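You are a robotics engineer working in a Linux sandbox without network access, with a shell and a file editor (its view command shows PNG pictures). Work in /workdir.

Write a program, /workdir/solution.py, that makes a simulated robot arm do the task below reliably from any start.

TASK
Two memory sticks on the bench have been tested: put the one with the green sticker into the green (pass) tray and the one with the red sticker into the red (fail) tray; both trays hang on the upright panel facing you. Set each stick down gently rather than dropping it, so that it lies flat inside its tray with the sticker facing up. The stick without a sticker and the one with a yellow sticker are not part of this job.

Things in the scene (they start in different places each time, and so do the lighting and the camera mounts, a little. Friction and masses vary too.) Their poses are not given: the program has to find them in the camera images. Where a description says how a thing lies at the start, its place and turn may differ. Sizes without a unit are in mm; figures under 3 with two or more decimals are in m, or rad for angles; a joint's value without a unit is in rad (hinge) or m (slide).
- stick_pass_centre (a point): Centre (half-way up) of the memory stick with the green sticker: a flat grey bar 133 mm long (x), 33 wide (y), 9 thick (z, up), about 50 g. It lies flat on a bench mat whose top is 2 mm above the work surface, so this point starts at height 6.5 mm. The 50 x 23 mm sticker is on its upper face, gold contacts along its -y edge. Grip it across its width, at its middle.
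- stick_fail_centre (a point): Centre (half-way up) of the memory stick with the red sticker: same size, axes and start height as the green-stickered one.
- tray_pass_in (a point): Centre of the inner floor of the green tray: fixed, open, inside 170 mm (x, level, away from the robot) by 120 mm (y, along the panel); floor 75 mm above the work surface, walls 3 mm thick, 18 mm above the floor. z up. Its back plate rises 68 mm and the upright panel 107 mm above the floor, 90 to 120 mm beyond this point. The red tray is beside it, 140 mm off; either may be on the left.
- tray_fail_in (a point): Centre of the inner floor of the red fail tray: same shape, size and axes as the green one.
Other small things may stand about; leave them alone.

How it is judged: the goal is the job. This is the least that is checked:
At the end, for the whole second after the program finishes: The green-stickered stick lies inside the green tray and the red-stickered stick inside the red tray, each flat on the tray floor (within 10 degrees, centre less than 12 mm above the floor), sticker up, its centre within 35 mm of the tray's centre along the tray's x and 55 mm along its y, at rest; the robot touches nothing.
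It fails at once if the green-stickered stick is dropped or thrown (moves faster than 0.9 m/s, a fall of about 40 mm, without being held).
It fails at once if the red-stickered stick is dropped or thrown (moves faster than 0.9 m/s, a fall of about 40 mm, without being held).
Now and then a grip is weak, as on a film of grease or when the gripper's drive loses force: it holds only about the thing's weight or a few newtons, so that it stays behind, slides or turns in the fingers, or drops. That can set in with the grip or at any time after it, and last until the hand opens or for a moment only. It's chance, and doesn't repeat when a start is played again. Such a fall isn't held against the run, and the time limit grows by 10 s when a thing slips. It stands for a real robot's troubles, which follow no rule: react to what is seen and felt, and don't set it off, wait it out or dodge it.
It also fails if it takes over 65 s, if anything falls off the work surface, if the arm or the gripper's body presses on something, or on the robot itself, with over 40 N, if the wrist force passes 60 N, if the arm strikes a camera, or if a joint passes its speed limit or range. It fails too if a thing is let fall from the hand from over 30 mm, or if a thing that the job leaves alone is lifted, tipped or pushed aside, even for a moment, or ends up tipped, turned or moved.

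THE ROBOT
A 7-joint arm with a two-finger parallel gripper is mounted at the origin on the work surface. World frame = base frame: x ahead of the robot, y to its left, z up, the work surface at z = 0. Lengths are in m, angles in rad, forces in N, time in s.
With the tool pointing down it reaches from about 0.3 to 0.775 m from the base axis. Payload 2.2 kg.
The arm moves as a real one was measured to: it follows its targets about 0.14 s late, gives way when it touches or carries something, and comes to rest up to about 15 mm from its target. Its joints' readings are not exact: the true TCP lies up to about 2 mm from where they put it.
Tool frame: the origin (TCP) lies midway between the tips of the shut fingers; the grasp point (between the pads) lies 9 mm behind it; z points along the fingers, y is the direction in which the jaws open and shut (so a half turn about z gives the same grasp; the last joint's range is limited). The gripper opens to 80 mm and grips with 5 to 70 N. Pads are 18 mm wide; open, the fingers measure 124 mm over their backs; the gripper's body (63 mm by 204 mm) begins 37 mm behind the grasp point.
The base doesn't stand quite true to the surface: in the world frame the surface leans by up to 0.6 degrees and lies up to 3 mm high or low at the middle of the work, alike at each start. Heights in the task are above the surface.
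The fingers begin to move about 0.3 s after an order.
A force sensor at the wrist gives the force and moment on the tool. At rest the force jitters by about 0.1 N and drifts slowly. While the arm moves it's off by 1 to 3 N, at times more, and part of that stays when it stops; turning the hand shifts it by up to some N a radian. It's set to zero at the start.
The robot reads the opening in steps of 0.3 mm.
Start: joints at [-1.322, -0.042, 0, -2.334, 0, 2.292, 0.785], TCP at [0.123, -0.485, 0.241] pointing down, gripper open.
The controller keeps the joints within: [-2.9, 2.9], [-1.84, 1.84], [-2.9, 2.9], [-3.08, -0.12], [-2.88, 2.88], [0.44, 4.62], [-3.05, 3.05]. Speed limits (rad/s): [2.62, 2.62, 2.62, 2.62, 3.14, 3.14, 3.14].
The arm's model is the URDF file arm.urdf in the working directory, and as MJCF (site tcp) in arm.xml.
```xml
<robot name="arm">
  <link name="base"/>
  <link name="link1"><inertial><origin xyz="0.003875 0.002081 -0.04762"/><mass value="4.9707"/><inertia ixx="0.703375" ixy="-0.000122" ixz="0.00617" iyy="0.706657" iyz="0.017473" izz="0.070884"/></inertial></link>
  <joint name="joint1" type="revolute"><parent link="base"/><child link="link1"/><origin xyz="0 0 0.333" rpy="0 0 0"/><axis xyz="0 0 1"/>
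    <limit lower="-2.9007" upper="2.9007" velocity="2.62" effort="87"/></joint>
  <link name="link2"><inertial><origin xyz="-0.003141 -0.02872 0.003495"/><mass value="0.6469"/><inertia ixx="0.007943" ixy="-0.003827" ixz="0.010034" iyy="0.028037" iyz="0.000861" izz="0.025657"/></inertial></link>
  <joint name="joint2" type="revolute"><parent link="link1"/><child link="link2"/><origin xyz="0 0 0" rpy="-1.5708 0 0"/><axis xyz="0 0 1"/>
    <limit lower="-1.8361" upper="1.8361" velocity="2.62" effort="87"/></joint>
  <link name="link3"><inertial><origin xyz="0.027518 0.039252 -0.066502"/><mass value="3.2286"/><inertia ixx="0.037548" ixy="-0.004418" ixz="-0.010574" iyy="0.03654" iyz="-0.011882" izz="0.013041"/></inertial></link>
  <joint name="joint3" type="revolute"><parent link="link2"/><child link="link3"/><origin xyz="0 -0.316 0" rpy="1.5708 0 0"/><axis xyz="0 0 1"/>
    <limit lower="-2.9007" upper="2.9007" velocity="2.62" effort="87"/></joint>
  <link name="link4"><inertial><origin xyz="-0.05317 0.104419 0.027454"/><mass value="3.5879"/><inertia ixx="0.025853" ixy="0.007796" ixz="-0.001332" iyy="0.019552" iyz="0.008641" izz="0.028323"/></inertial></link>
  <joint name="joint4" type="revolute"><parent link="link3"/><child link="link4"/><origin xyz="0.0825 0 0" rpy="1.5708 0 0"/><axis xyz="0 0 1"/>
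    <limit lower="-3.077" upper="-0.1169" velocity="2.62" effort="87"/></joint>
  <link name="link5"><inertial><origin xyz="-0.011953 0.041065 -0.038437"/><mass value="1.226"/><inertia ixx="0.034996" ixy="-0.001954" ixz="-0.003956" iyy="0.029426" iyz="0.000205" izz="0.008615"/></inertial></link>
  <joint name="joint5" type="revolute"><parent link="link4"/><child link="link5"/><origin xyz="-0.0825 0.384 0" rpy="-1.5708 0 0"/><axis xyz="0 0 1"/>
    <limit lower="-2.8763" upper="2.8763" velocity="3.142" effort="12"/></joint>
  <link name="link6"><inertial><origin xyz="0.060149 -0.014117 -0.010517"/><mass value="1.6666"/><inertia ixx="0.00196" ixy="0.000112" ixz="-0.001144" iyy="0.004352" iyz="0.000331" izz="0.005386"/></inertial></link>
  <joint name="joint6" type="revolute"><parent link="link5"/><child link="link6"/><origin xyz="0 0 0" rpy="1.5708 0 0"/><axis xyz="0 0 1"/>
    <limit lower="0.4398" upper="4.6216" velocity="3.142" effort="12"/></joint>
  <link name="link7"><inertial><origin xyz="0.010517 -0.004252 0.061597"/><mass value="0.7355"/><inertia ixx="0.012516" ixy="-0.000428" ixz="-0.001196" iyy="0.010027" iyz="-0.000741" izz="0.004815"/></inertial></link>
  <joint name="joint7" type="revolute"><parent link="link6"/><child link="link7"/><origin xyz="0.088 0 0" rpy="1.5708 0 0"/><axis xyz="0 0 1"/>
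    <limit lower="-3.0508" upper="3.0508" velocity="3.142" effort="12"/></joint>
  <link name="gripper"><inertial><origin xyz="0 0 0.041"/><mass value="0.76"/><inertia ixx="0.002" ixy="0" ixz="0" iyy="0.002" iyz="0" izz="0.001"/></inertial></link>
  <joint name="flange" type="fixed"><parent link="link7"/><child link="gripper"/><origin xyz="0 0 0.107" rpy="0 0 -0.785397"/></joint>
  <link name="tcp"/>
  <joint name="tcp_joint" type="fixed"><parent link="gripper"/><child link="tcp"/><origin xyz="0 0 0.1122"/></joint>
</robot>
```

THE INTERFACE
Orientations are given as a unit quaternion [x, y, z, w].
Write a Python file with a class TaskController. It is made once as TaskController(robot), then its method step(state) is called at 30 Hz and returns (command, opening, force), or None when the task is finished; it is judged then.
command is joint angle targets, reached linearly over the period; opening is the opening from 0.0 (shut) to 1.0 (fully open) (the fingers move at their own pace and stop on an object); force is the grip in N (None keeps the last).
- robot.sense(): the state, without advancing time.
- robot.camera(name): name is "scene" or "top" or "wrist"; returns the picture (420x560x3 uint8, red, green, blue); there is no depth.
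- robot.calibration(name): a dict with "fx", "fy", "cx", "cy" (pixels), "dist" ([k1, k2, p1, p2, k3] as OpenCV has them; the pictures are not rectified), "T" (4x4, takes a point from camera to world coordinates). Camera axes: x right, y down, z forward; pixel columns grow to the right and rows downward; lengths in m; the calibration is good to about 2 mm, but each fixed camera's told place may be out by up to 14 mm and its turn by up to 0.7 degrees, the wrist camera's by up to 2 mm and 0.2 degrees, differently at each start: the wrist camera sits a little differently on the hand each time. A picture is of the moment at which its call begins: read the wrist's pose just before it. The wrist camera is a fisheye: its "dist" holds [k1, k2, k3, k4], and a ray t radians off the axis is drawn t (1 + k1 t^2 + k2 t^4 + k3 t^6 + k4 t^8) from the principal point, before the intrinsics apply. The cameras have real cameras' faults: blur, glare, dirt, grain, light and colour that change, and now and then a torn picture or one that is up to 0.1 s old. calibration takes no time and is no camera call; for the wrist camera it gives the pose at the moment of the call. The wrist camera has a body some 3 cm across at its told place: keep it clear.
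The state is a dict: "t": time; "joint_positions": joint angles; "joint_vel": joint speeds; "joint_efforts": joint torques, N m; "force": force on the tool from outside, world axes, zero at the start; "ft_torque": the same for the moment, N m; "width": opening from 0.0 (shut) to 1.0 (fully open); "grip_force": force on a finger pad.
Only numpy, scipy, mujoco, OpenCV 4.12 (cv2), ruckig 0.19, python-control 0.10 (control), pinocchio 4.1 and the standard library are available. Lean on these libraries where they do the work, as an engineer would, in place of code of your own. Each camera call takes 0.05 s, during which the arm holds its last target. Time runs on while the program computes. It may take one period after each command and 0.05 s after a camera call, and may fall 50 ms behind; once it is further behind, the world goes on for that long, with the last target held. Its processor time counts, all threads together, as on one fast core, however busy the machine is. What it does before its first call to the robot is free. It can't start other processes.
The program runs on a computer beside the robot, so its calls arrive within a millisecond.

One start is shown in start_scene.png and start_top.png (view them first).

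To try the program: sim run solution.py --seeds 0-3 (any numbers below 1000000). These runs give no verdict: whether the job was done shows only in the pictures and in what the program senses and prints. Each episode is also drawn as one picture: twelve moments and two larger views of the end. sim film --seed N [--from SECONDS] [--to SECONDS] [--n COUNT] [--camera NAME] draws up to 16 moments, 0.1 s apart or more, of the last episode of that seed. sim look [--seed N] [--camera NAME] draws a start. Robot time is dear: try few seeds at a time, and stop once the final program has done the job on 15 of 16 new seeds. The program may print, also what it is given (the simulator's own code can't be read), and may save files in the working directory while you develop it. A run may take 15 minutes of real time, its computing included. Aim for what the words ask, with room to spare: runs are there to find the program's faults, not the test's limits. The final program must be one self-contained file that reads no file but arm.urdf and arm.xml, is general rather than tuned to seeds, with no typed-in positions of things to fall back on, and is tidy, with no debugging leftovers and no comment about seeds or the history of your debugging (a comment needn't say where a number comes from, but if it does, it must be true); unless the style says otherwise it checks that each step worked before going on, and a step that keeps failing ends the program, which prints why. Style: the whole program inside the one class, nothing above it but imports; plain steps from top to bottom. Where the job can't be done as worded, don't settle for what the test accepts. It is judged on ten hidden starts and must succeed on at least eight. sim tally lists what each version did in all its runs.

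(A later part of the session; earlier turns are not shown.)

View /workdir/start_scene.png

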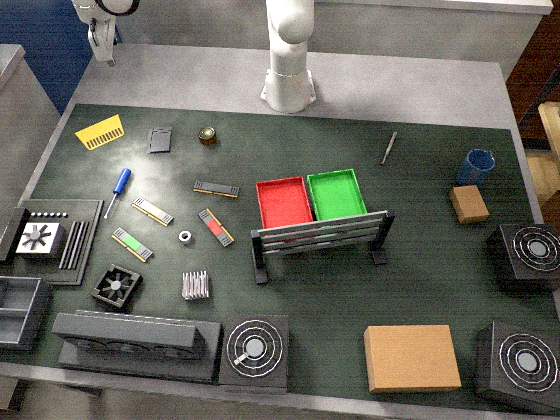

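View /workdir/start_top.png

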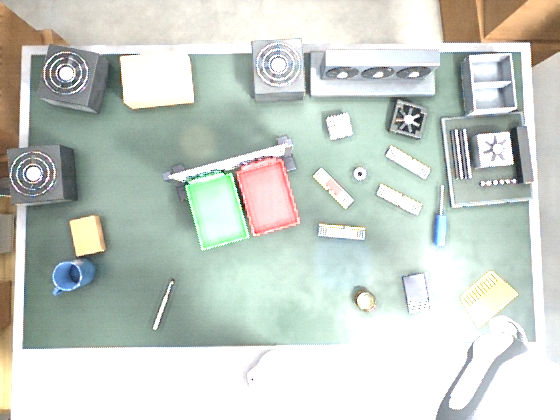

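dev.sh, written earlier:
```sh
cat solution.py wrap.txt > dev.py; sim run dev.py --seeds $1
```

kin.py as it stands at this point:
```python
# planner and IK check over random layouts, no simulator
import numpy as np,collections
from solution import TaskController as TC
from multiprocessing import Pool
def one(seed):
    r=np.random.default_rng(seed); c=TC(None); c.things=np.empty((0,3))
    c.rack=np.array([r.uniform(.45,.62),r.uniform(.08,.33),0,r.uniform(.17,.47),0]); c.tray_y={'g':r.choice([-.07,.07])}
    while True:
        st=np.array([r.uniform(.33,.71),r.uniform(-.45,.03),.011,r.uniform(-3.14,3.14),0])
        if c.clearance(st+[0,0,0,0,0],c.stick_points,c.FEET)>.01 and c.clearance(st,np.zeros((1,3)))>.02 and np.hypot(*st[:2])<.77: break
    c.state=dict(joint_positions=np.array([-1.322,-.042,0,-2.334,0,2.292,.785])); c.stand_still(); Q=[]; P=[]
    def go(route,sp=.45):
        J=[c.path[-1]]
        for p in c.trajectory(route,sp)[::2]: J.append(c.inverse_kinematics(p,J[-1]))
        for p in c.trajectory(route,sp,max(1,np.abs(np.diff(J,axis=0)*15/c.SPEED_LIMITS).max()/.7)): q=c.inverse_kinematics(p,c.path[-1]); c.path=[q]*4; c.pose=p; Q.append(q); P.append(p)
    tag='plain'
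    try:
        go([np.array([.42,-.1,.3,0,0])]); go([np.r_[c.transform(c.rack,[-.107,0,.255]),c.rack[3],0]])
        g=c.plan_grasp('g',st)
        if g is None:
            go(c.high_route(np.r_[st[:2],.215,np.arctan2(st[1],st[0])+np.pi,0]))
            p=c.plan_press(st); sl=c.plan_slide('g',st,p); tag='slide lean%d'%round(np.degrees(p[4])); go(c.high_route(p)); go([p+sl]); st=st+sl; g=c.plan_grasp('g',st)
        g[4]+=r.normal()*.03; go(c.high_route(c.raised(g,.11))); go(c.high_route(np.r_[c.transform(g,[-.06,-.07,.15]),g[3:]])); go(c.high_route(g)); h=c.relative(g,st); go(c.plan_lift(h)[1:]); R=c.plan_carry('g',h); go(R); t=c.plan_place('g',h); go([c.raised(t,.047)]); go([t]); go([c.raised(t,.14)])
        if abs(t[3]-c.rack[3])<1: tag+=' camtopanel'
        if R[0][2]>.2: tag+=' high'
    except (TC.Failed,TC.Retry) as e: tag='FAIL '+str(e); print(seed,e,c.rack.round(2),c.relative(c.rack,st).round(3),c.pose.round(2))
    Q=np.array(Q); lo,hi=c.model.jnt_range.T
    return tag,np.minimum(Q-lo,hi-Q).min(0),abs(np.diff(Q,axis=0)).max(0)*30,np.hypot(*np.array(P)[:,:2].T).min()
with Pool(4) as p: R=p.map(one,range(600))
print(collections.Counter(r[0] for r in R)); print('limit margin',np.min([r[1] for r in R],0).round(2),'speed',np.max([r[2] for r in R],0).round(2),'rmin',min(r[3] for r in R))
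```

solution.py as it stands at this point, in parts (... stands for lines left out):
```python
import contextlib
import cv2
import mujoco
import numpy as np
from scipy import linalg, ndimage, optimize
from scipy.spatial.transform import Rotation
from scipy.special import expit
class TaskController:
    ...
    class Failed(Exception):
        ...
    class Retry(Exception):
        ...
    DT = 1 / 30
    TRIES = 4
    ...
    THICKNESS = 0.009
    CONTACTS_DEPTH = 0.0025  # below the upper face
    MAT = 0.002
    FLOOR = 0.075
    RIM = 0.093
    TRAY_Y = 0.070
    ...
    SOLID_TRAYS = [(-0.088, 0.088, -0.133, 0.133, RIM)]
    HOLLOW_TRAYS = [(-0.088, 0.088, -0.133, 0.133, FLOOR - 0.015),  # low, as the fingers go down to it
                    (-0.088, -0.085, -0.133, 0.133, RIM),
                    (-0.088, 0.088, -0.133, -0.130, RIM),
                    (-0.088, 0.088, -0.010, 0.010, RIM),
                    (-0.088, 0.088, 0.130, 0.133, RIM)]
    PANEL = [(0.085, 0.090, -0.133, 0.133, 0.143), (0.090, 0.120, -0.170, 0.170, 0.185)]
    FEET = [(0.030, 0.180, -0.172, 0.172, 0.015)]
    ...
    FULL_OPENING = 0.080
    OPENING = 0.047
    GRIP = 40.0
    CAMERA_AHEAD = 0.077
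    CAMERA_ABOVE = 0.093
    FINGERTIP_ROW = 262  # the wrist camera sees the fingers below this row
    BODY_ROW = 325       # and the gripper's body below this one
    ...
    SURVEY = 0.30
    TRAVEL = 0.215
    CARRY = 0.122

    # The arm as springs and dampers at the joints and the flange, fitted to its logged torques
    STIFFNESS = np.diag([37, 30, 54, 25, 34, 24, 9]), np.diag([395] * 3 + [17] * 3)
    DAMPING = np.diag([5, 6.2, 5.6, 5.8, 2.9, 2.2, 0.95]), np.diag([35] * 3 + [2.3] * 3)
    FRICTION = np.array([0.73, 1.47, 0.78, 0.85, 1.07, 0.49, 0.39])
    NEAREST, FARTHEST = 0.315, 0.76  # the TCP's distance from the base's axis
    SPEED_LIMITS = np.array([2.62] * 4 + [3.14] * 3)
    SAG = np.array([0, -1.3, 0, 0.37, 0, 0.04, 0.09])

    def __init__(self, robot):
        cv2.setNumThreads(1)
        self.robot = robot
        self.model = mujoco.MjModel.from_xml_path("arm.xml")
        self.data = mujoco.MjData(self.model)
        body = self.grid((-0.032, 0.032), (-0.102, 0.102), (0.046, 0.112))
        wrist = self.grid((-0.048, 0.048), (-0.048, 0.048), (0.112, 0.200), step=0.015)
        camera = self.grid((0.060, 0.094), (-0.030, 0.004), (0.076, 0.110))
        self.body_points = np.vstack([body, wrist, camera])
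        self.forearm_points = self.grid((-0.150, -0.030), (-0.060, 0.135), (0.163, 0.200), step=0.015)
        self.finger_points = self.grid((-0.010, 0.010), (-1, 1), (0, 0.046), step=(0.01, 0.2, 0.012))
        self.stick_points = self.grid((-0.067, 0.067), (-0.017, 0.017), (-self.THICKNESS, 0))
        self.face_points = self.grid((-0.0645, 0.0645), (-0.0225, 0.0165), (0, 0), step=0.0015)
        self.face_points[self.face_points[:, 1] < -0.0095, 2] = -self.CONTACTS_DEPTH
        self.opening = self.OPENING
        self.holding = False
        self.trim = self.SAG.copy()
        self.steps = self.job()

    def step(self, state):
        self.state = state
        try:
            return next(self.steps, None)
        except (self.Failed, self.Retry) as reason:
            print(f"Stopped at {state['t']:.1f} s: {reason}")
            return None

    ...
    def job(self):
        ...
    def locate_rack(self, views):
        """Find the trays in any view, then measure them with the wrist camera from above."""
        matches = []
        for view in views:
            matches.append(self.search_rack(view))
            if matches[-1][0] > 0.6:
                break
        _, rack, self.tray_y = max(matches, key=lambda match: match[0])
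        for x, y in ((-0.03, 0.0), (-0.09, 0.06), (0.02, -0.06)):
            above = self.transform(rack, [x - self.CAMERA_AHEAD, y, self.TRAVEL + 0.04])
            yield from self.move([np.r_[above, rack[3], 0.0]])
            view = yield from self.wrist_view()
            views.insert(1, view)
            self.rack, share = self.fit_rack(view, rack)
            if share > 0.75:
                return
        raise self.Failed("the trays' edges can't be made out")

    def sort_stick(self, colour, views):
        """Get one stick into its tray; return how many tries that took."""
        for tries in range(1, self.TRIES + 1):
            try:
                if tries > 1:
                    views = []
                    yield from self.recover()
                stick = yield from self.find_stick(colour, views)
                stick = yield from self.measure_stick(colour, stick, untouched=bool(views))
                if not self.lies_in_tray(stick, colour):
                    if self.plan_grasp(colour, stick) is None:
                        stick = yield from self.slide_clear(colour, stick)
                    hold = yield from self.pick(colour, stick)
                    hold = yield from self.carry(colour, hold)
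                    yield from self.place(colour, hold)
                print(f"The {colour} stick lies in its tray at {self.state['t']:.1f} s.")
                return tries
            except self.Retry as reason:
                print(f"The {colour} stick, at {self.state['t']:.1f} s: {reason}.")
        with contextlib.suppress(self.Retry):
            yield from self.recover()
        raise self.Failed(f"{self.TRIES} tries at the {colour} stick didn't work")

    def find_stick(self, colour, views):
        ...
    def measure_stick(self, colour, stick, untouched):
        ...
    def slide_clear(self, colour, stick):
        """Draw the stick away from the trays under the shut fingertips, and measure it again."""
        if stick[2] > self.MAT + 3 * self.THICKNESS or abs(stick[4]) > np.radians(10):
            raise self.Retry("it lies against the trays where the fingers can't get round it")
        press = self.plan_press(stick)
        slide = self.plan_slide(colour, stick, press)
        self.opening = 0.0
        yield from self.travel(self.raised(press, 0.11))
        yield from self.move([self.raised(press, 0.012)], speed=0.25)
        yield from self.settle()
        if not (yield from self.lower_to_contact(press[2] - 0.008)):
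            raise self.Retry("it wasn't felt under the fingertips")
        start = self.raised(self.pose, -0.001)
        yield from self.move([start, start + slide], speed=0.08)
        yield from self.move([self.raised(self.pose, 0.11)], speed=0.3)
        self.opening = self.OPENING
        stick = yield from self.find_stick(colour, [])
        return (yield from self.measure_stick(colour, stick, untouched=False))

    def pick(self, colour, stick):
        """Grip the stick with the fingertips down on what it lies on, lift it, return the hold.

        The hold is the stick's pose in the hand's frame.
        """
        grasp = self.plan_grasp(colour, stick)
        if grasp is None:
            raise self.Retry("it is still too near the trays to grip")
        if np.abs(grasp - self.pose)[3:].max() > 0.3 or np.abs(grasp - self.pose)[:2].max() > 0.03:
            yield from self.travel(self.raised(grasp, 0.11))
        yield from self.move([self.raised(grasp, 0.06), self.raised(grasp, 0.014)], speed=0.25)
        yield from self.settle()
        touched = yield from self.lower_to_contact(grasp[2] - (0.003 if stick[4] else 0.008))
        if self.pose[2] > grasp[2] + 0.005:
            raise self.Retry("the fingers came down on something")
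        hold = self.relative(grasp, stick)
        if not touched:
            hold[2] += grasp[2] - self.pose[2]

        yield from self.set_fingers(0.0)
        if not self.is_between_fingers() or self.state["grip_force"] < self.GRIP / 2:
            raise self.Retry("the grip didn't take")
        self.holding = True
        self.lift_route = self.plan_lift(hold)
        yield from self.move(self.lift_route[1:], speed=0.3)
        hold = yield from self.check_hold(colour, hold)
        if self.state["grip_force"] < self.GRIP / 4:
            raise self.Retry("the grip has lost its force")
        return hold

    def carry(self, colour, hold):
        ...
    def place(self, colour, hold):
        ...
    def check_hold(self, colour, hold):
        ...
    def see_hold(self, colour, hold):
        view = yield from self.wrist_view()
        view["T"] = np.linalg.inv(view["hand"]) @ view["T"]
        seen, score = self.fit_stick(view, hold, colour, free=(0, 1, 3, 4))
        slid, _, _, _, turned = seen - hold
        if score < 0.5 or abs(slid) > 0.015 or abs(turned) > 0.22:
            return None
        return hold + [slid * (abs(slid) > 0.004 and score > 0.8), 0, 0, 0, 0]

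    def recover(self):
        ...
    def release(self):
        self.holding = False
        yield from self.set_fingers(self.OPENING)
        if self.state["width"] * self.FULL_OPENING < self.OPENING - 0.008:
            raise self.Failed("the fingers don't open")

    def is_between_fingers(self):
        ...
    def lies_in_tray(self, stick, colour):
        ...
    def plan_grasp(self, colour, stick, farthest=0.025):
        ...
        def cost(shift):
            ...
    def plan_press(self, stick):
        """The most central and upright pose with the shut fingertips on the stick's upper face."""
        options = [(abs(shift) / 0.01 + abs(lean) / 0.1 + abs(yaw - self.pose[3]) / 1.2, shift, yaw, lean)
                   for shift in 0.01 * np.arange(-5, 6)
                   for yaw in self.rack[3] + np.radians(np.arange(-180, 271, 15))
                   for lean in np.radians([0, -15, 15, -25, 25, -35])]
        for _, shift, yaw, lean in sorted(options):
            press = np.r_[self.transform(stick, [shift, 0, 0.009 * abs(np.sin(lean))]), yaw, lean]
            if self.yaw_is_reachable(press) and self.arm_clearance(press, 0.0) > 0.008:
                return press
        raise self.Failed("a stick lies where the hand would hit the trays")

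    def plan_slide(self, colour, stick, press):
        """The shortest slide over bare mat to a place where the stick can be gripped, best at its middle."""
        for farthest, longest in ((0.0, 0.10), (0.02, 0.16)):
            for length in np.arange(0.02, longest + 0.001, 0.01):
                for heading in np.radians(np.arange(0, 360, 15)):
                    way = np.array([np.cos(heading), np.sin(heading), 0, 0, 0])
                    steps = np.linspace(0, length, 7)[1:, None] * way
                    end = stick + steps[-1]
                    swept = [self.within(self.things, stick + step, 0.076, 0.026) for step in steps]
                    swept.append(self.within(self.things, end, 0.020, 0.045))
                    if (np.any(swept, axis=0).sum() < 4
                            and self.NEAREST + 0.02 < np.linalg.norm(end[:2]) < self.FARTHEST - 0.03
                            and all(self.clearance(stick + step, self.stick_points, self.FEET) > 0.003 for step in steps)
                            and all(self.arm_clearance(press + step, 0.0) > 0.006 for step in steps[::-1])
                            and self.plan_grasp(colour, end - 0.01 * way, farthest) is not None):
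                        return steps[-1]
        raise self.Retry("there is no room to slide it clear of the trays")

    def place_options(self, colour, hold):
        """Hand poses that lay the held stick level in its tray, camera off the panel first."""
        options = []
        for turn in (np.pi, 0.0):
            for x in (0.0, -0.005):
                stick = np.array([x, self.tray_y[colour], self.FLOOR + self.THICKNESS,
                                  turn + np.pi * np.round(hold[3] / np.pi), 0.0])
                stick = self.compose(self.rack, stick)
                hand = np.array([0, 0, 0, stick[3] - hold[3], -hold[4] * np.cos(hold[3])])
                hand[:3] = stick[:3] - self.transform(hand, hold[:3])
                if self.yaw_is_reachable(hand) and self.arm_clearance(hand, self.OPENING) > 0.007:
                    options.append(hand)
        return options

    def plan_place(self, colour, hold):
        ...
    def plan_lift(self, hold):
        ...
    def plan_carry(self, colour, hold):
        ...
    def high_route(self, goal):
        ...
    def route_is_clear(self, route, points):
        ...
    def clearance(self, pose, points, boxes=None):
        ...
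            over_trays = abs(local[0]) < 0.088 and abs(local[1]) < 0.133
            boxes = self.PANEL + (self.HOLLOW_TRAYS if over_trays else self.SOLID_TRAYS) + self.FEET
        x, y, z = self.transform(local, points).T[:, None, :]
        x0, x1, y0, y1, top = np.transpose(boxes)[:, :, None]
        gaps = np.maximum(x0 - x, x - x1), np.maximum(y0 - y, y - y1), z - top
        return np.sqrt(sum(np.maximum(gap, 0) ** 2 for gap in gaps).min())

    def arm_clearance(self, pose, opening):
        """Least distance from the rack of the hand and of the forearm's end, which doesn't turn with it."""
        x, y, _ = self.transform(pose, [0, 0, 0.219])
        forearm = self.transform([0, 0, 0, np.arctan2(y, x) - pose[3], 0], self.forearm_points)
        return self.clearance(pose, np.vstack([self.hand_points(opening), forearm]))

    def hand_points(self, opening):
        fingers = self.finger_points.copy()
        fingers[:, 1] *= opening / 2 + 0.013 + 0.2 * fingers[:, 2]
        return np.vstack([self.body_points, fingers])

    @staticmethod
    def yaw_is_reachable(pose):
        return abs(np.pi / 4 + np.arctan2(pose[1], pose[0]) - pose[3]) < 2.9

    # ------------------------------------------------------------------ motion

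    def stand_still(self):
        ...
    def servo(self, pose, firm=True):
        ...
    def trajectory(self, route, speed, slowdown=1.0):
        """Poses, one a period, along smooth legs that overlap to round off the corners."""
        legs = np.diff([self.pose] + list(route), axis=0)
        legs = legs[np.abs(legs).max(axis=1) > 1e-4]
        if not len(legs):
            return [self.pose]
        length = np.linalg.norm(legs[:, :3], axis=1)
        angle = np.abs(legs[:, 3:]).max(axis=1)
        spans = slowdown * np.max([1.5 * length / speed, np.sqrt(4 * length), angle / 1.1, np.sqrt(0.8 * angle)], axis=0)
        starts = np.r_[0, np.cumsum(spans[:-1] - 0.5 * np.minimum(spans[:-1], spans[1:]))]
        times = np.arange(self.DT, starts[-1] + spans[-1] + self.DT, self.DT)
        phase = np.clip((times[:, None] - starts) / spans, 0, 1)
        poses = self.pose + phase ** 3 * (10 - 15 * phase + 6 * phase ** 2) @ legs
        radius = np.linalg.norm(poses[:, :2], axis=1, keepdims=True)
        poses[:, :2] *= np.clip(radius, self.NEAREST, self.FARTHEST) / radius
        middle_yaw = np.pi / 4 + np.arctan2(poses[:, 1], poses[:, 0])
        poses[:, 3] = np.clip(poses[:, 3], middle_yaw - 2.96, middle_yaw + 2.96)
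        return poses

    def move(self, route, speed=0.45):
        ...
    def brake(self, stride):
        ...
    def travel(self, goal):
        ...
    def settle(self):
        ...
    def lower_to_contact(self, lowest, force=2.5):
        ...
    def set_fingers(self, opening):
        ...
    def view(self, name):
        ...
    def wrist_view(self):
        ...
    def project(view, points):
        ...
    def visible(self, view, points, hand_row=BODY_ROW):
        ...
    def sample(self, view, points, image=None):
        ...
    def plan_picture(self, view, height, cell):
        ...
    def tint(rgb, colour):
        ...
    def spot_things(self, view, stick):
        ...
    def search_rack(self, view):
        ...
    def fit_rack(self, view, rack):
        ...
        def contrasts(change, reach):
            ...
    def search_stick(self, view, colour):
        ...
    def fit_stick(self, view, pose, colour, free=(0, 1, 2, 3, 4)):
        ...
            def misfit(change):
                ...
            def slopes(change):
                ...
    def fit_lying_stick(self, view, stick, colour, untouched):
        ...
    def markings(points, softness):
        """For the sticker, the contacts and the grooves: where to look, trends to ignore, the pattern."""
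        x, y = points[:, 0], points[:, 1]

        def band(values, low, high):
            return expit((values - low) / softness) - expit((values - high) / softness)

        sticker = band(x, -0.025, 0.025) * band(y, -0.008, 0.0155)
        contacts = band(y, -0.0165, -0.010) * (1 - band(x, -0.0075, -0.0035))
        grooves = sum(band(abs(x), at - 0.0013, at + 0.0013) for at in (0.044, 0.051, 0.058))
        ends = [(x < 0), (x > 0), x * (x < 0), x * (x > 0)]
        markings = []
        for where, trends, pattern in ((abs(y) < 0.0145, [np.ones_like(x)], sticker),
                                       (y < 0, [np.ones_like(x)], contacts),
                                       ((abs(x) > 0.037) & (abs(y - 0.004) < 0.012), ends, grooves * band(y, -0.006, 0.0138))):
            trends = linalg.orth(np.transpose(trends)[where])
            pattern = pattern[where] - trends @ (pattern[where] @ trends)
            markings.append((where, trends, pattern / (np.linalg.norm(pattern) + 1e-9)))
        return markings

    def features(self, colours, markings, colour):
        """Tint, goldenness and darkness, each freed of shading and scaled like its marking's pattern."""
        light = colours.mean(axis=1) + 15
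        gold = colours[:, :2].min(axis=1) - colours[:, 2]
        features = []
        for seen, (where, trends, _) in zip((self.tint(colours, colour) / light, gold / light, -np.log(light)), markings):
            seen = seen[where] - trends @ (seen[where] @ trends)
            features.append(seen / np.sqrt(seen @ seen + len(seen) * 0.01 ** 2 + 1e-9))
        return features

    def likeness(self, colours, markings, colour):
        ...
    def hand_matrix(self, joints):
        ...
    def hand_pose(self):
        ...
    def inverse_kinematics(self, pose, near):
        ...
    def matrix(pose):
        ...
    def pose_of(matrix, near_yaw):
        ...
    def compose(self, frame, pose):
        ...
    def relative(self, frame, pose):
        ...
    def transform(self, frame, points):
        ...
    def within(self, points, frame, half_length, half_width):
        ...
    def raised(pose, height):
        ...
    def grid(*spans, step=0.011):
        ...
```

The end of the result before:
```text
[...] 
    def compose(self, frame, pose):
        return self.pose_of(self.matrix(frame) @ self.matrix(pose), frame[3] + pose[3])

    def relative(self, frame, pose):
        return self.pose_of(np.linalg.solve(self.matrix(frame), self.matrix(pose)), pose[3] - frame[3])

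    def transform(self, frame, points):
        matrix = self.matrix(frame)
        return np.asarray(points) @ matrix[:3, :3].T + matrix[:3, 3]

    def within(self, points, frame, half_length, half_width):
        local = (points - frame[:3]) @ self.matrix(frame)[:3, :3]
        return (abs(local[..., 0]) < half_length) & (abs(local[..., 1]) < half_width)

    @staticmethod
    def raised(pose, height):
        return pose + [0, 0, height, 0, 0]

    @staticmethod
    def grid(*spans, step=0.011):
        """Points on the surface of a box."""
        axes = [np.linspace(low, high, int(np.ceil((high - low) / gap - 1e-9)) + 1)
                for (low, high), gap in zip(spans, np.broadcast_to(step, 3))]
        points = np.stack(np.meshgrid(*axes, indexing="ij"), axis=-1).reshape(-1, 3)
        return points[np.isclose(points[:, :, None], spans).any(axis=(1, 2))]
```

```bash
cd /workdir; python3 - <<'E'
import pickle,glob,cv2,numpy as np
from solution import TaskController as TC
c=TC(None)
log,v,fits=pickle.load(open(sorted(glob.glob('data/run*'))[-2],'rb'))
X,Y=np.meshgrid(np.arange(1.0,.25,-.001),np.arange(.2,-.7,-.001),indexing='ij')
out=[]
for w in (v[1],v[2]):
    o=cv2.remap(w['image'],*np.float32(c.project(w,np.dstack([X,Y,0*X]))),cv2.INTER_CUBIC); o=np.clip(o*(110/np.median(o)),0,255).astype('u1'); o[::100]=(0,0,255); o[:,::100]=(0,0,255); out.append(o)
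cv2.imwrite('h.png',np.hstack(out)[...,::-1])
S=[101,104,106,109,115,123,126,129,137,146,149,157,164,169,172,176]
ims=[cv2.putText(cv2.resize(cv2.imread(f'looks/top_{s}.png')[30:250,240:530],None,fx=1.6,fy=1.6),str(s),(5,340),0,1,(0,0,255),2) for s in S]
cv2.imwrite('m.png',np.vstack([np.hstack(ims[i:i+4]) for i in range(0,16,4)]))
E
```

View /workdir/h.png

View /workdir/m.png

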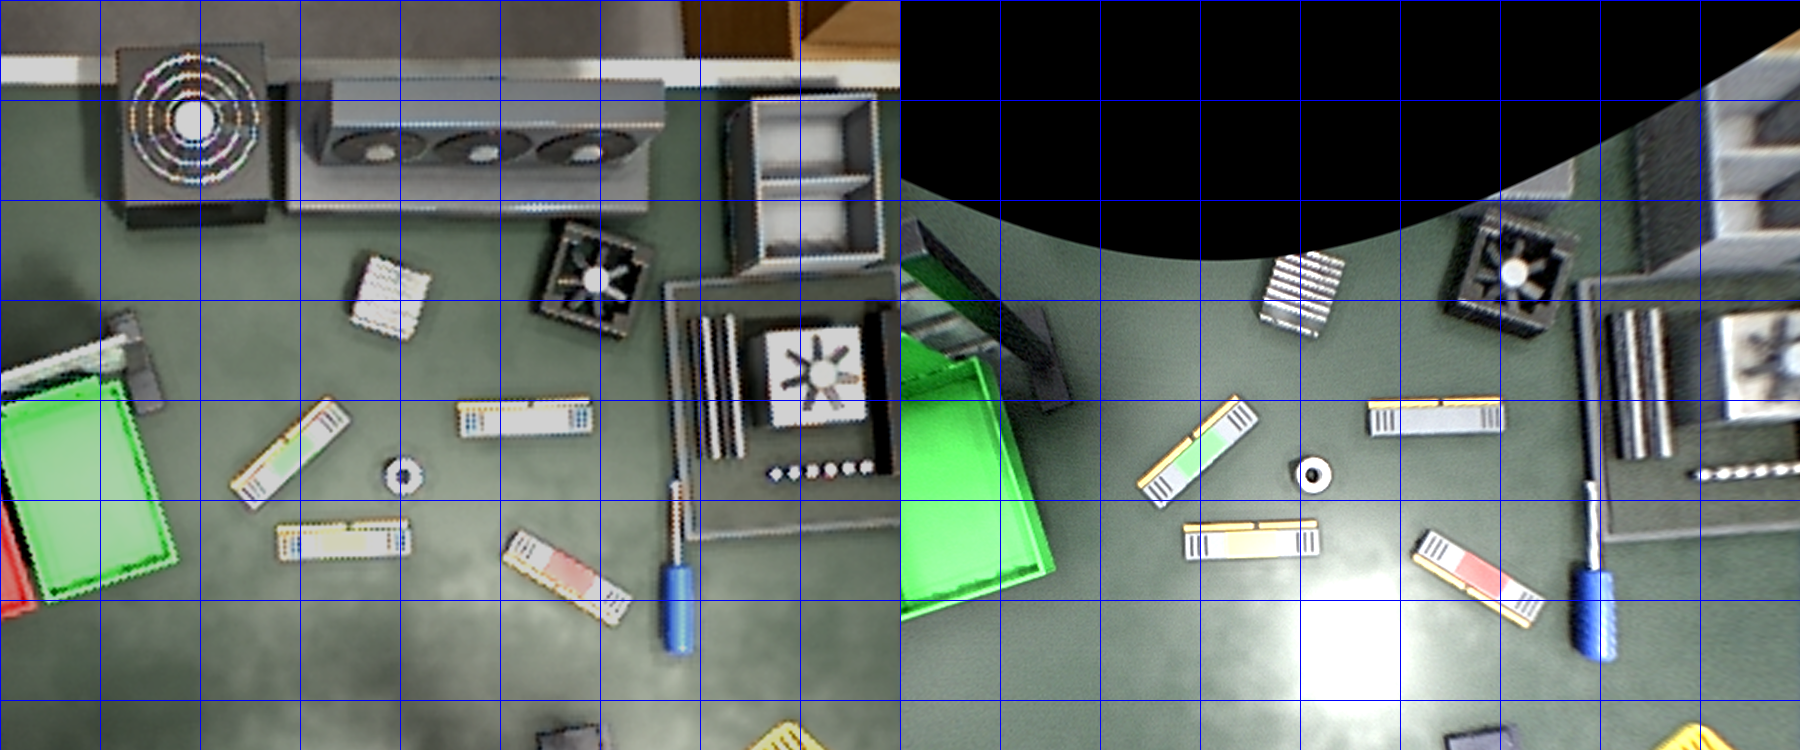

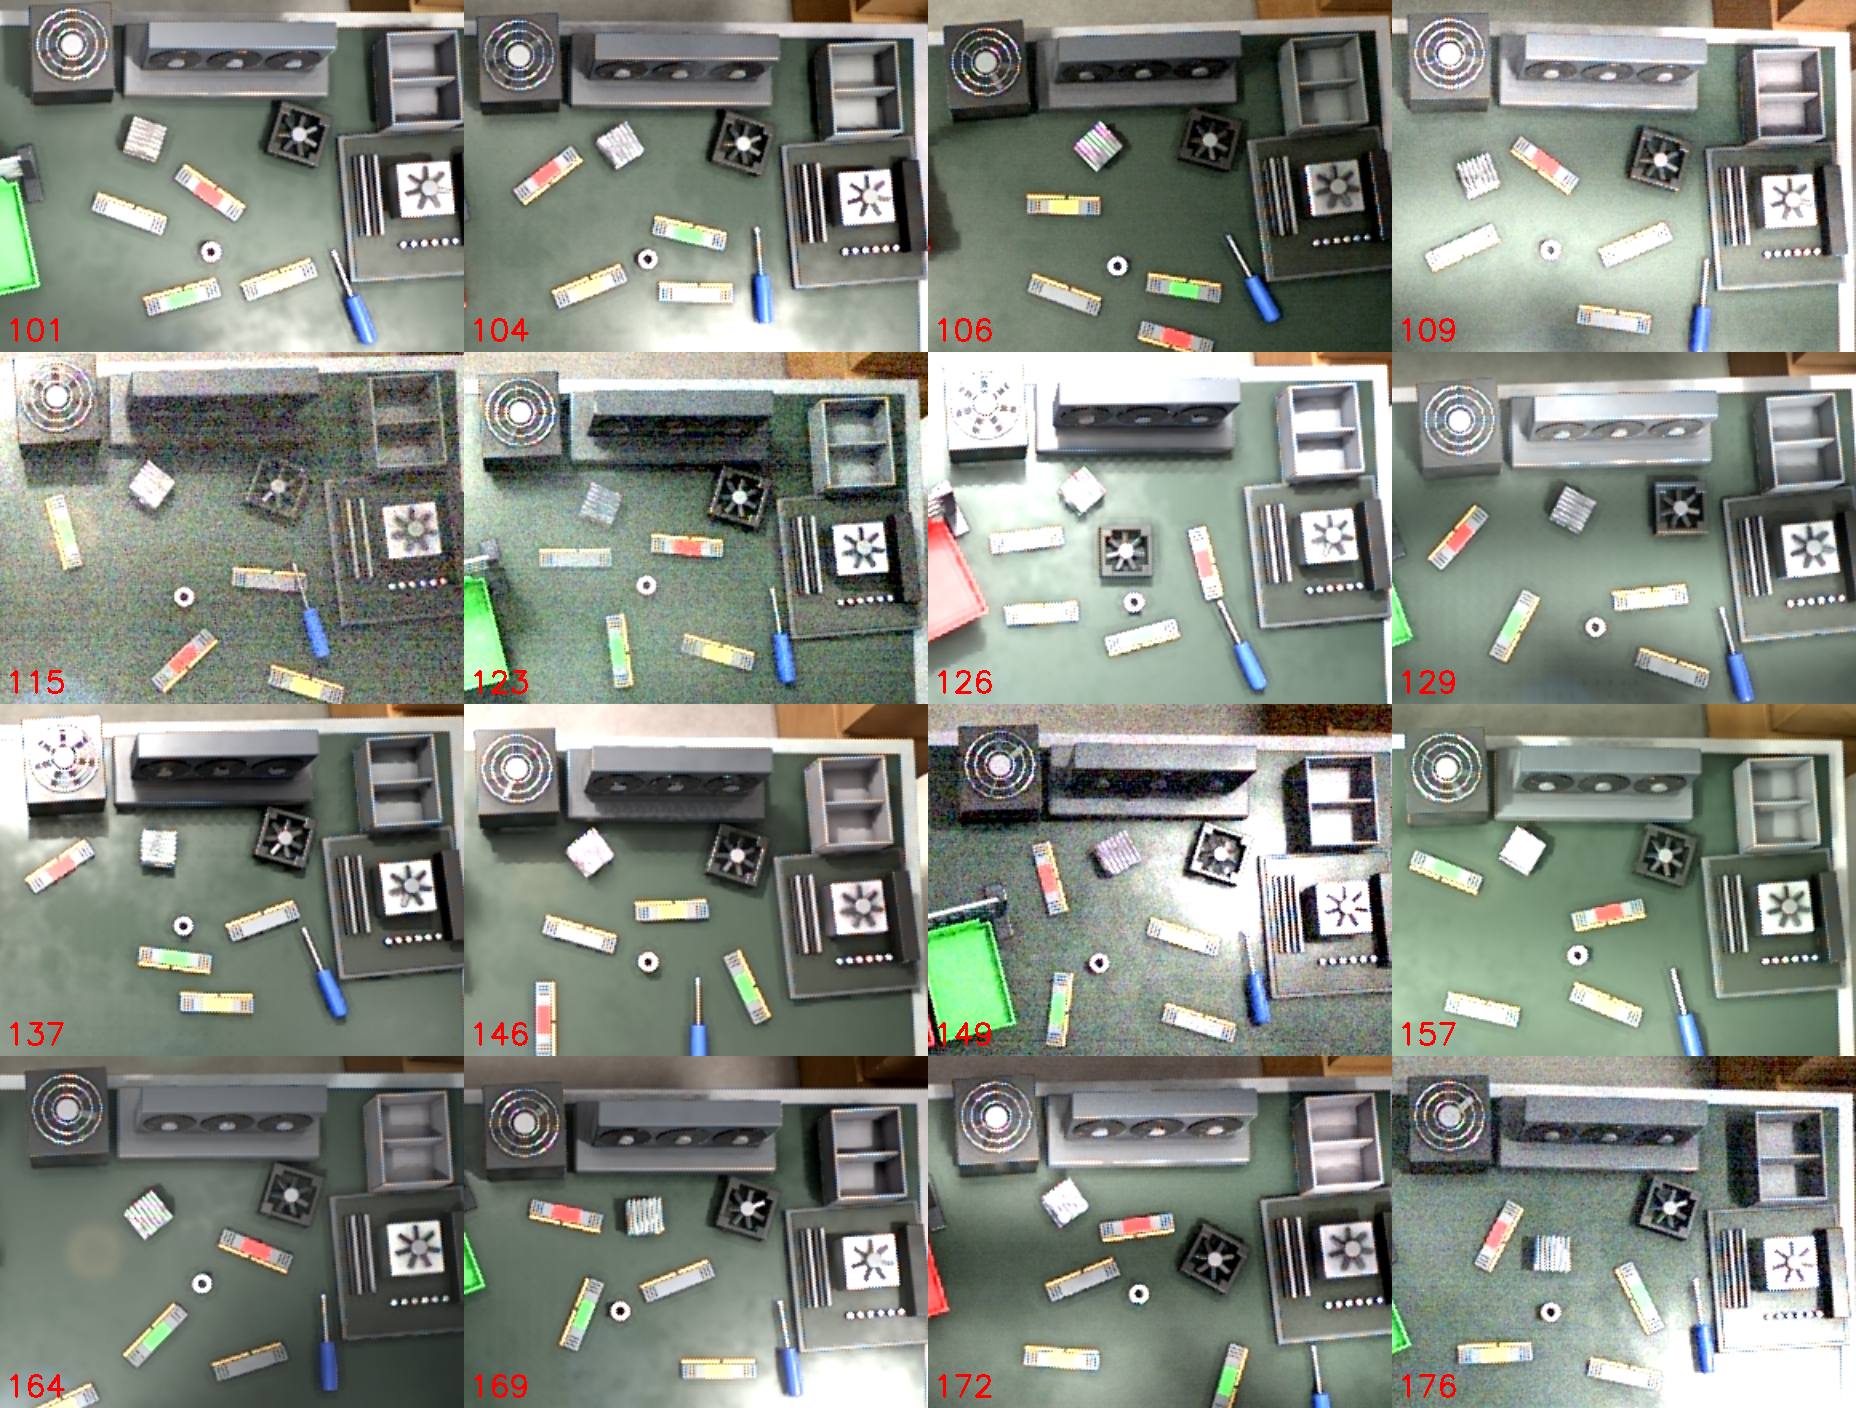

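```bash
cd /workdir; sh dev.sh 157 | grep -vE "fingers [0-9]|^1 run|printed"
```

```text
seed 157: ran (21.51 s, 0.99 s of it while the program computed)
  peaks (forces smoothed over 0.04 s; joint_speed as a share of its limit): {'wrist_N': 27.11, 'joint_speed': 0.7}
    3.8 rack [0.551  0.309  0.     0.2793 0.    ] (array([0.5535, 0.316 , 0.    , 0.227 , 0.    ]), np.float64(0.9416666666666667)) {'green': -0.07, 'red': 0.07}
    3.8 search green wrist [ 0.6879  0.0001  0.011  -1.9548  0.    ]
    6.1 fit green [ 0.6879  0.0001  0.011  -1.9548  0.    ] -> [ 0.6872  0.001   0.011  -1.9542  0.    ] 0.93
    hold [ 0.     -0.      0.009  -3.1416 -0.    ] things near 0
    The green stick, at 7.4 s: the arm ran into something.
    8.8 search green wrist [ 0.6869  0.0012  0.011  -1.954   0.    ]
    10.0 fit green [ 0.6869  0.0012  0.011  -1.954   0.    ] -> [ 0.6872  0.0011  0.0113 -1.9548  0.0126] 0.94
    10.0 fit green [ 0.6872  0.0011  0.011  -1.9548  0.    ] -> [ 0.6871  0.0011  0.011  -1.9542  0.    ] 0.94
    hold [ 0.     -0.      0.009  -3.1416 -0.    ] things near 0
    The green stick, at 11.3 s: the arm ran into something.
    12.7 search green wrist [ 0.6869  0.0012  0.011  -1.955   0.    ]
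    13.8 fit green [ 0.6869  0.0012  0.011  -1.955   0.    ] -> [ 0.6873  0.0014  0.0127 -1.9569  0.0273] 0.94
    13.8 fit green [ 0.6873  0.0014  0.011  -1.9569  0.    ] -> [ 0.6871  0.0011  0.011  -1.9548  0.    ] 0.94
    hold [ 0.     -0.      0.009  -3.1416 -0.    ] things near 0
    The green stick, at 15.1 s: the arm ran into something.
    16.5 search green wrist [ 0.6868  0.0012  0.011  -1.9541  0.    ]
    17.7 fit green [ 0.6868  0.0012  0.011  -1.9541  0.    ] -> [ 0.6873  0.0012  0.0119 -1.9547  0.0219] 0.94
    17.7 fit green [ 0.6873  0.0012  0.011  -1.9547  0.    ] -> [ 0.6871  0.0011  0.011  -1.9538  0.    ] 0.94
    hold [ 0.     -0.      0.009  -3.1416 -0.    ] things near 0
    The green stick, at 19.0 s: the arm ran into something.
    Stopped at 20.2 s: 4 tries at the green stick didn't work
seed 157 drawn, picture: /workdir/pics/film_32_157.png
```

```bash
cd /workdir; cat > e14.py <<'E'
exec(open('ed.py').read())
block('    def arm_clearance','    def hand_points','''    def arm_clearance(self, pose, opening):
        """Least distance of the hand and the forearm's end from the rack and the work area's rim.

        Tall things may stand beyond that rim, so the gripper's body is kept inside it when low.
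        """
        x, y, _ = self.transform(pose, [0, 0, 0.219])
        forearm = self.transform([0, 0, 0, np.arctan2(y, x) - pose[3], 0], self.forearm_points)
        body = self.transform(pose, self.body_points)
        reach = np.linalg.norm(body[body[:, 2] < 0.11, :2], axis=1).max(initial=0)
        return min(self.work_radius - reach, self.clearance(pose, np.vstack([self.hand_points(opening), forearm])))

''')
rep('''    NEAREST, FARTHEST = 0.315, 0.76  # the TCP's distance from the base's axis
    SPEED_LIMITS = np.array([2.62] * 4 + [3.14] * 3)
    SAG = np.array([0, -1.3, 0, 0.37, 0, 0.04, 0.09])
''','''    SAG = np.array([0, -1.3, 0, 0.37, 0, 0.04, 0.09])

    # Limits
    SPEED_LIMITS = np.array([2.62] * 4 + [3.14] * 3)
    NEAREST, FARTHEST = 0.315, 0.76  # the TCP's distance from the base's axis
    WORK_RADIUS = 0.77
''')
rep('''        for tries in range(1, self.TRIES + 1):
''','''        self.work_radius = self.WORK_RADIUS
        for tries in range(1, self.TRIES + 1):
''')
rep('''        slide = self.plan_slide(colour, stick, press)
''','''        slide = None if press is None else self.plan_slide(colour, stick, press)
        if slide is None:
            self.work_radius = np.inf  # the next try may reach farther out
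            raise self.Retry("there is no room to slide it clear")
''')
rep('''        raise self.Failed("a stick lies where the hand would hit the trays")''','''        return None''')
rep("on the stick's upper face.\"\"\"","on the stick's upper face, or None.\"\"\"")
block('    def plan_slide','    def place_options','''    def plan_slide(self, colour, stick, press):
        """The shortest slide over bare mat to where the stick can be gripped, best at its middle; or None."""
        for farthest, longest in ((0.0, 0.10), (0.02, 0.16)):
            for length in np.arange(0.02, longest + 0.001, 0.01):
                for heading in np.radians(np.arange(0, 360, 15)):
                    way = np.array([np.cos(heading), np.sin(heading), 0, 0, 0])
                    if (self.slide_is_free(stick, press, length * way)
                            and self.plan_grasp(colour, stick + (length - 0.01) * way, farthest) is not None):
                        return length * way
        return None

    def slide_is_free(self, stick, press, slide):
        steps = np.linspace(slide, 0, 6, endpoint=False)
        swept = [self.within(self.things, stick + step, 0.076, 0.026) for step in steps]
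        under_fingers = self.within(self.things, stick + slide, 0.020, 0.045)
        return (np.any(swept + [under_fingers], axis=0).sum() < 4
                and self.NEAREST + 0.02 < np.linalg.norm((stick + slide)[:2]) < self.FARTHEST - 0.03
                and all(self.clearance(stick + step, self.stick_points, self.FEET) > 0.003 for step in steps)
                and all(self.arm_clearance(press + step, 0.0) > 0.006 for step in steps))

''')
rep("Draw the stick away from the trays under the shut fingertips, and measure it again.","Draw the stick under the shut fingertips to where the hand has room, and measure it again.")
rep("it is still too near the trays to grip","the hand still has no room to grip it")
rep('''        spans = slowdown * np.max([1.5 * length / speed, np.sqrt(4 * length), angle / 1.1, np.sqrt(0.8 * angle)], axis=0)
''','''        spans = np.max([1.5 * length / speed, np.sqrt(4 * length), angle / 1.1, np.sqrt(0.8 * angle)], axis=0)
        spans *= slowdown
''')
rep('''        ends = [(x < 0), (x > 0), x * (x < 0), x * (x > 0)]
''','''        grooves *= band(y, -0.006, 0.0138)
        ends = [(x < 0), (x > 0), x * (x < 0), x * (x > 0)]
''')
rep("ends, grooves * band(y, -0.006, 0.0138))):","ends, grooves)):")
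rep('''        features = []
        for seen, (where, trends, _) in zip((self.tint(colours, colour) / light, gold / light, -np.log(light)), markings):
''','''        channels = self.tint(colours, colour) / light, gold / light, -np.log(light)
        features = []
        for seen, (where, trends, _) in zip(channels, markings):
''')
# accept the best look at the rack
block('        for x, y in ((-0.03, 0.0)','    def sort_stick','''        fits = []
        for x, y in ((-0.03, 0.0), (-0.09, 0.06), (0.02, -0.06)):
            above = self.transform(rack, [x - self.CAMERA_AHEAD, y, self.TRAVEL + 0.04])
            yield from self.move([np.r_[above, rack[3], 0.0]])
            view = yield from self.wrist_view()
            views.insert(1, view)
            fits.append(self.fit_rack(view, rack))
            if fits[-1][1] > 0.85:
                break
        self.rack, share = max(fits, key=lambda fit: fit[1])
        if share < 0.65:
            raise self.Failed("the trays' edges can't be made out")

''')
rep("        self.holding = False\n        self.trim","        self.holding = False\n        self.work_radius = self.WORK_RADIUS\n        self.trim")
save()
E
python3 e14.py; sed -i "s/p=c.plan_press(st); sl=c.plan_slide('g',st,p);/p=c.plan_press(st); sl=None if p is None else c.plan_slide('g',st,p)\n            if sl is None: raise TC.Retry('noroom')\n           /" kin.py; OMP_NUM_THREADS=1 python3 kin.py; awk 'length>120{print FNR}' solution.py; for s in 157 164; do sh dev.sh $s; done | grep -vE "fingers [0-9]|^1 run|printed| fit "
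```

```text
477 noroom [0.59 0.25 0.   0.34 0.  ] [-0.086 -0.546  0.011 -2.173 -0.   ] [ 0.69 -0.3   0.22  2.74  0.  ]
47 noroom [0.58 0.27 0.   0.31 0.  ] [-0.056 -0.575  0.011 -2.191 -0.   ] [ 0.7  -0.3   0.22  2.74  0.  ]
353 noroom [0.58 0.09 0.   0.39 0.  ] [-0.078 -0.438  0.011 -2.719 -0.   ] [ 0.68 -0.34  0.22  2.68  0.  ]
547 noroom [0.46 0.23 0.   0.47 0.  ] [-0.087 -0.64   0.011  0.482 -0.   ] [ 0.66 -0.37  0.22  2.63  0.  ]
Counter({'plain': 455, 'slide lean0': 107, 'slide lean-15': 14, 'slide lean25': 8, 'slide lean15': 5, 'FAIL noroom': 4, 'slide lean-35': 3, 'slide lean-15 high': 2, 'slide lean0 high': 1, 'plain high': 1})
limit margin [1.58 0.83 2.33 0.05 2.38 1.07 0.05] speed [1.52 1.77 1.44 2.1  1.15 2.23 2.23] rmin 0.31499999999999995
seed 157: ran (45.34 s, 1.68 s of it while the program computed)
  peaks (forces smoothed over 0.04 s; joint_speed as a share of its limit): {'wrist_N': 8.32, 'joint_speed': 0.7}
    3.8 rack [0.551  0.309  0.     0.2793 0.    ] (array([0.5541, 0.3162, 0.    , 0.2292, 0.    ]), np.float64(0.9583333333333334)) {'green': -0.07, 'red': 0.07}
    3.8 search green wrist [ 0.6879  0.0001  0.011  -1.9548  0.    ]
    press [ 0.6871 -0.0024  0.011   3.109   0.    ] stick [ 0.6871 -0.0024  0.011  -1.9534  0.    ]
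    slide [-0.0433  0.025   0.      0.      0.    ]
    10.6 contact True low 0.0030 at [ 0.6877 -0.0025  0.0069  3.11    0.0014] err [0. 0. 0. 0. 0.]
    12.4 search green wrist [ 0.6453  0.0219  0.011  -1.9556  0.    ]
    hold [ 0.     -0.      0.009  -3.1416 -0.    ] things near 0
    17.4 contact True low -0.0060 at [ 0.646   0.0253 -0.0017  1.1874  0.0002] err [0. 0. 0. 0. 0.]
    23.2 contact True low 0.0630 at [0.5704 0.2481 0.0723 3.3698 0.0016] err [0. 0. 0. 0. 0.]
    The green stick lies in its tray at 24.7 s.
    24.7 search red wrist [ 0.6095 -0.2938  0.011  -1.3652  0.    ]
    press [ 0.6097 -0.2992  0.011   2.5854  0.    ] stick [ 0.6097 -0.2992  0.011  -1.3651  0.    ]
    slide [0.   0.06 0.   0.   0.  ]
    30.2 contact True low 0.0030 at [ 0.6102 -0.2996  0.0067  2.5865  0.0013] err [0. 0. 0. 0. 0.]
    32.2 search red wrist [ 0.6108 -0.24    0.011  -1.3654  0.    ]
    hold [ 0.     -0.      0.009  -3.1416 -0.    ] things near 0
    36.3 contact True low -0.0060 at [ 0.6114 -0.2381 -0.002   1.7786 -0.0001] err [0. 0. 0. 0. 0.]
    42.4 contact True low 0.0630 at [0.5389 0.3841 0.0728 3.37   0.0014] err [0. 0. 0. 0. 0.]
    The red stick lies in its tray at 43.8 s.
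    Done at 43.8 s.
seed 157 drawn, picture: /workdir/pics/film_33_157.png
seed 164: ran (38.92 s, 0.67 s of it while the program computed)
  peaks (forces smoothed over 0.04 s; joint_speed as a share of its limit): {'wrist_N': 11.21, 'joint_speed': 0.7}
    3.7 rack [0.587  0.282  0.     0.2793 0.    ] (array([0.6011, 0.2884, 0.    , 0.2384, 0.    ]), np.float64(1.0)) {'green': -0.07, 'red': 0.07}
    3.7 search green wrist [ 0.4704 -0.1581  0.011   2.3709  0.    ]
    hold [-0.     0.     0.009  0.    -0.   ] things near 0
    9.3 contact True low -0.0060 at [ 0.4704 -0.1586 -0.0013  2.3694  0.0005] err [0. 0. 0. 0. 0.]
    14.9 contact True low 0.0630 at [0.6177 0.2202 0.072  3.3792 0.0006] err [0. 0. 0. 0. 0.]
    The green stick lies in its tray at 16.4 s.
    16.4 search red wrist [ 0.6184 -0.335   0.011  -1.9561  0.    ]
    press [ 0.6207 -0.3375  0.011   2.5945  0.    ] stick [ 0.6207 -0.3375  0.011  -1.9573  0.    ]
    slide [-0.0869 -0.0233  0.      0.      0.    ]
    22.0 contact True low 0.0030 at [ 0.6212 -0.3379  0.0065  2.5957  0.0013] err [0. 0. 0. 0. 0.]
    24.6 search red wrist [ 0.5357 -0.3615  0.011  -1.956   0.    ]
    hold [ 0.     -0.      0.009  -3.1416 -0.    ] things near 0
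    28.9 contact True low -0.0060 at [ 0.5373 -0.362  -0.0019  1.1849 -0.0005] err [0. 0. 0. 0. 0.]
    35.2 contact True low 0.0630 at [0.5849 0.3562 0.0725 3.3786 0.0009] err [0. 0. 0. 0. 0.]
    The red stick lies in its tray at 37.5 s.
    Done at 37.5 s.
seed 164 drawn, picture: /workdir/pics/film_34_164.png
```

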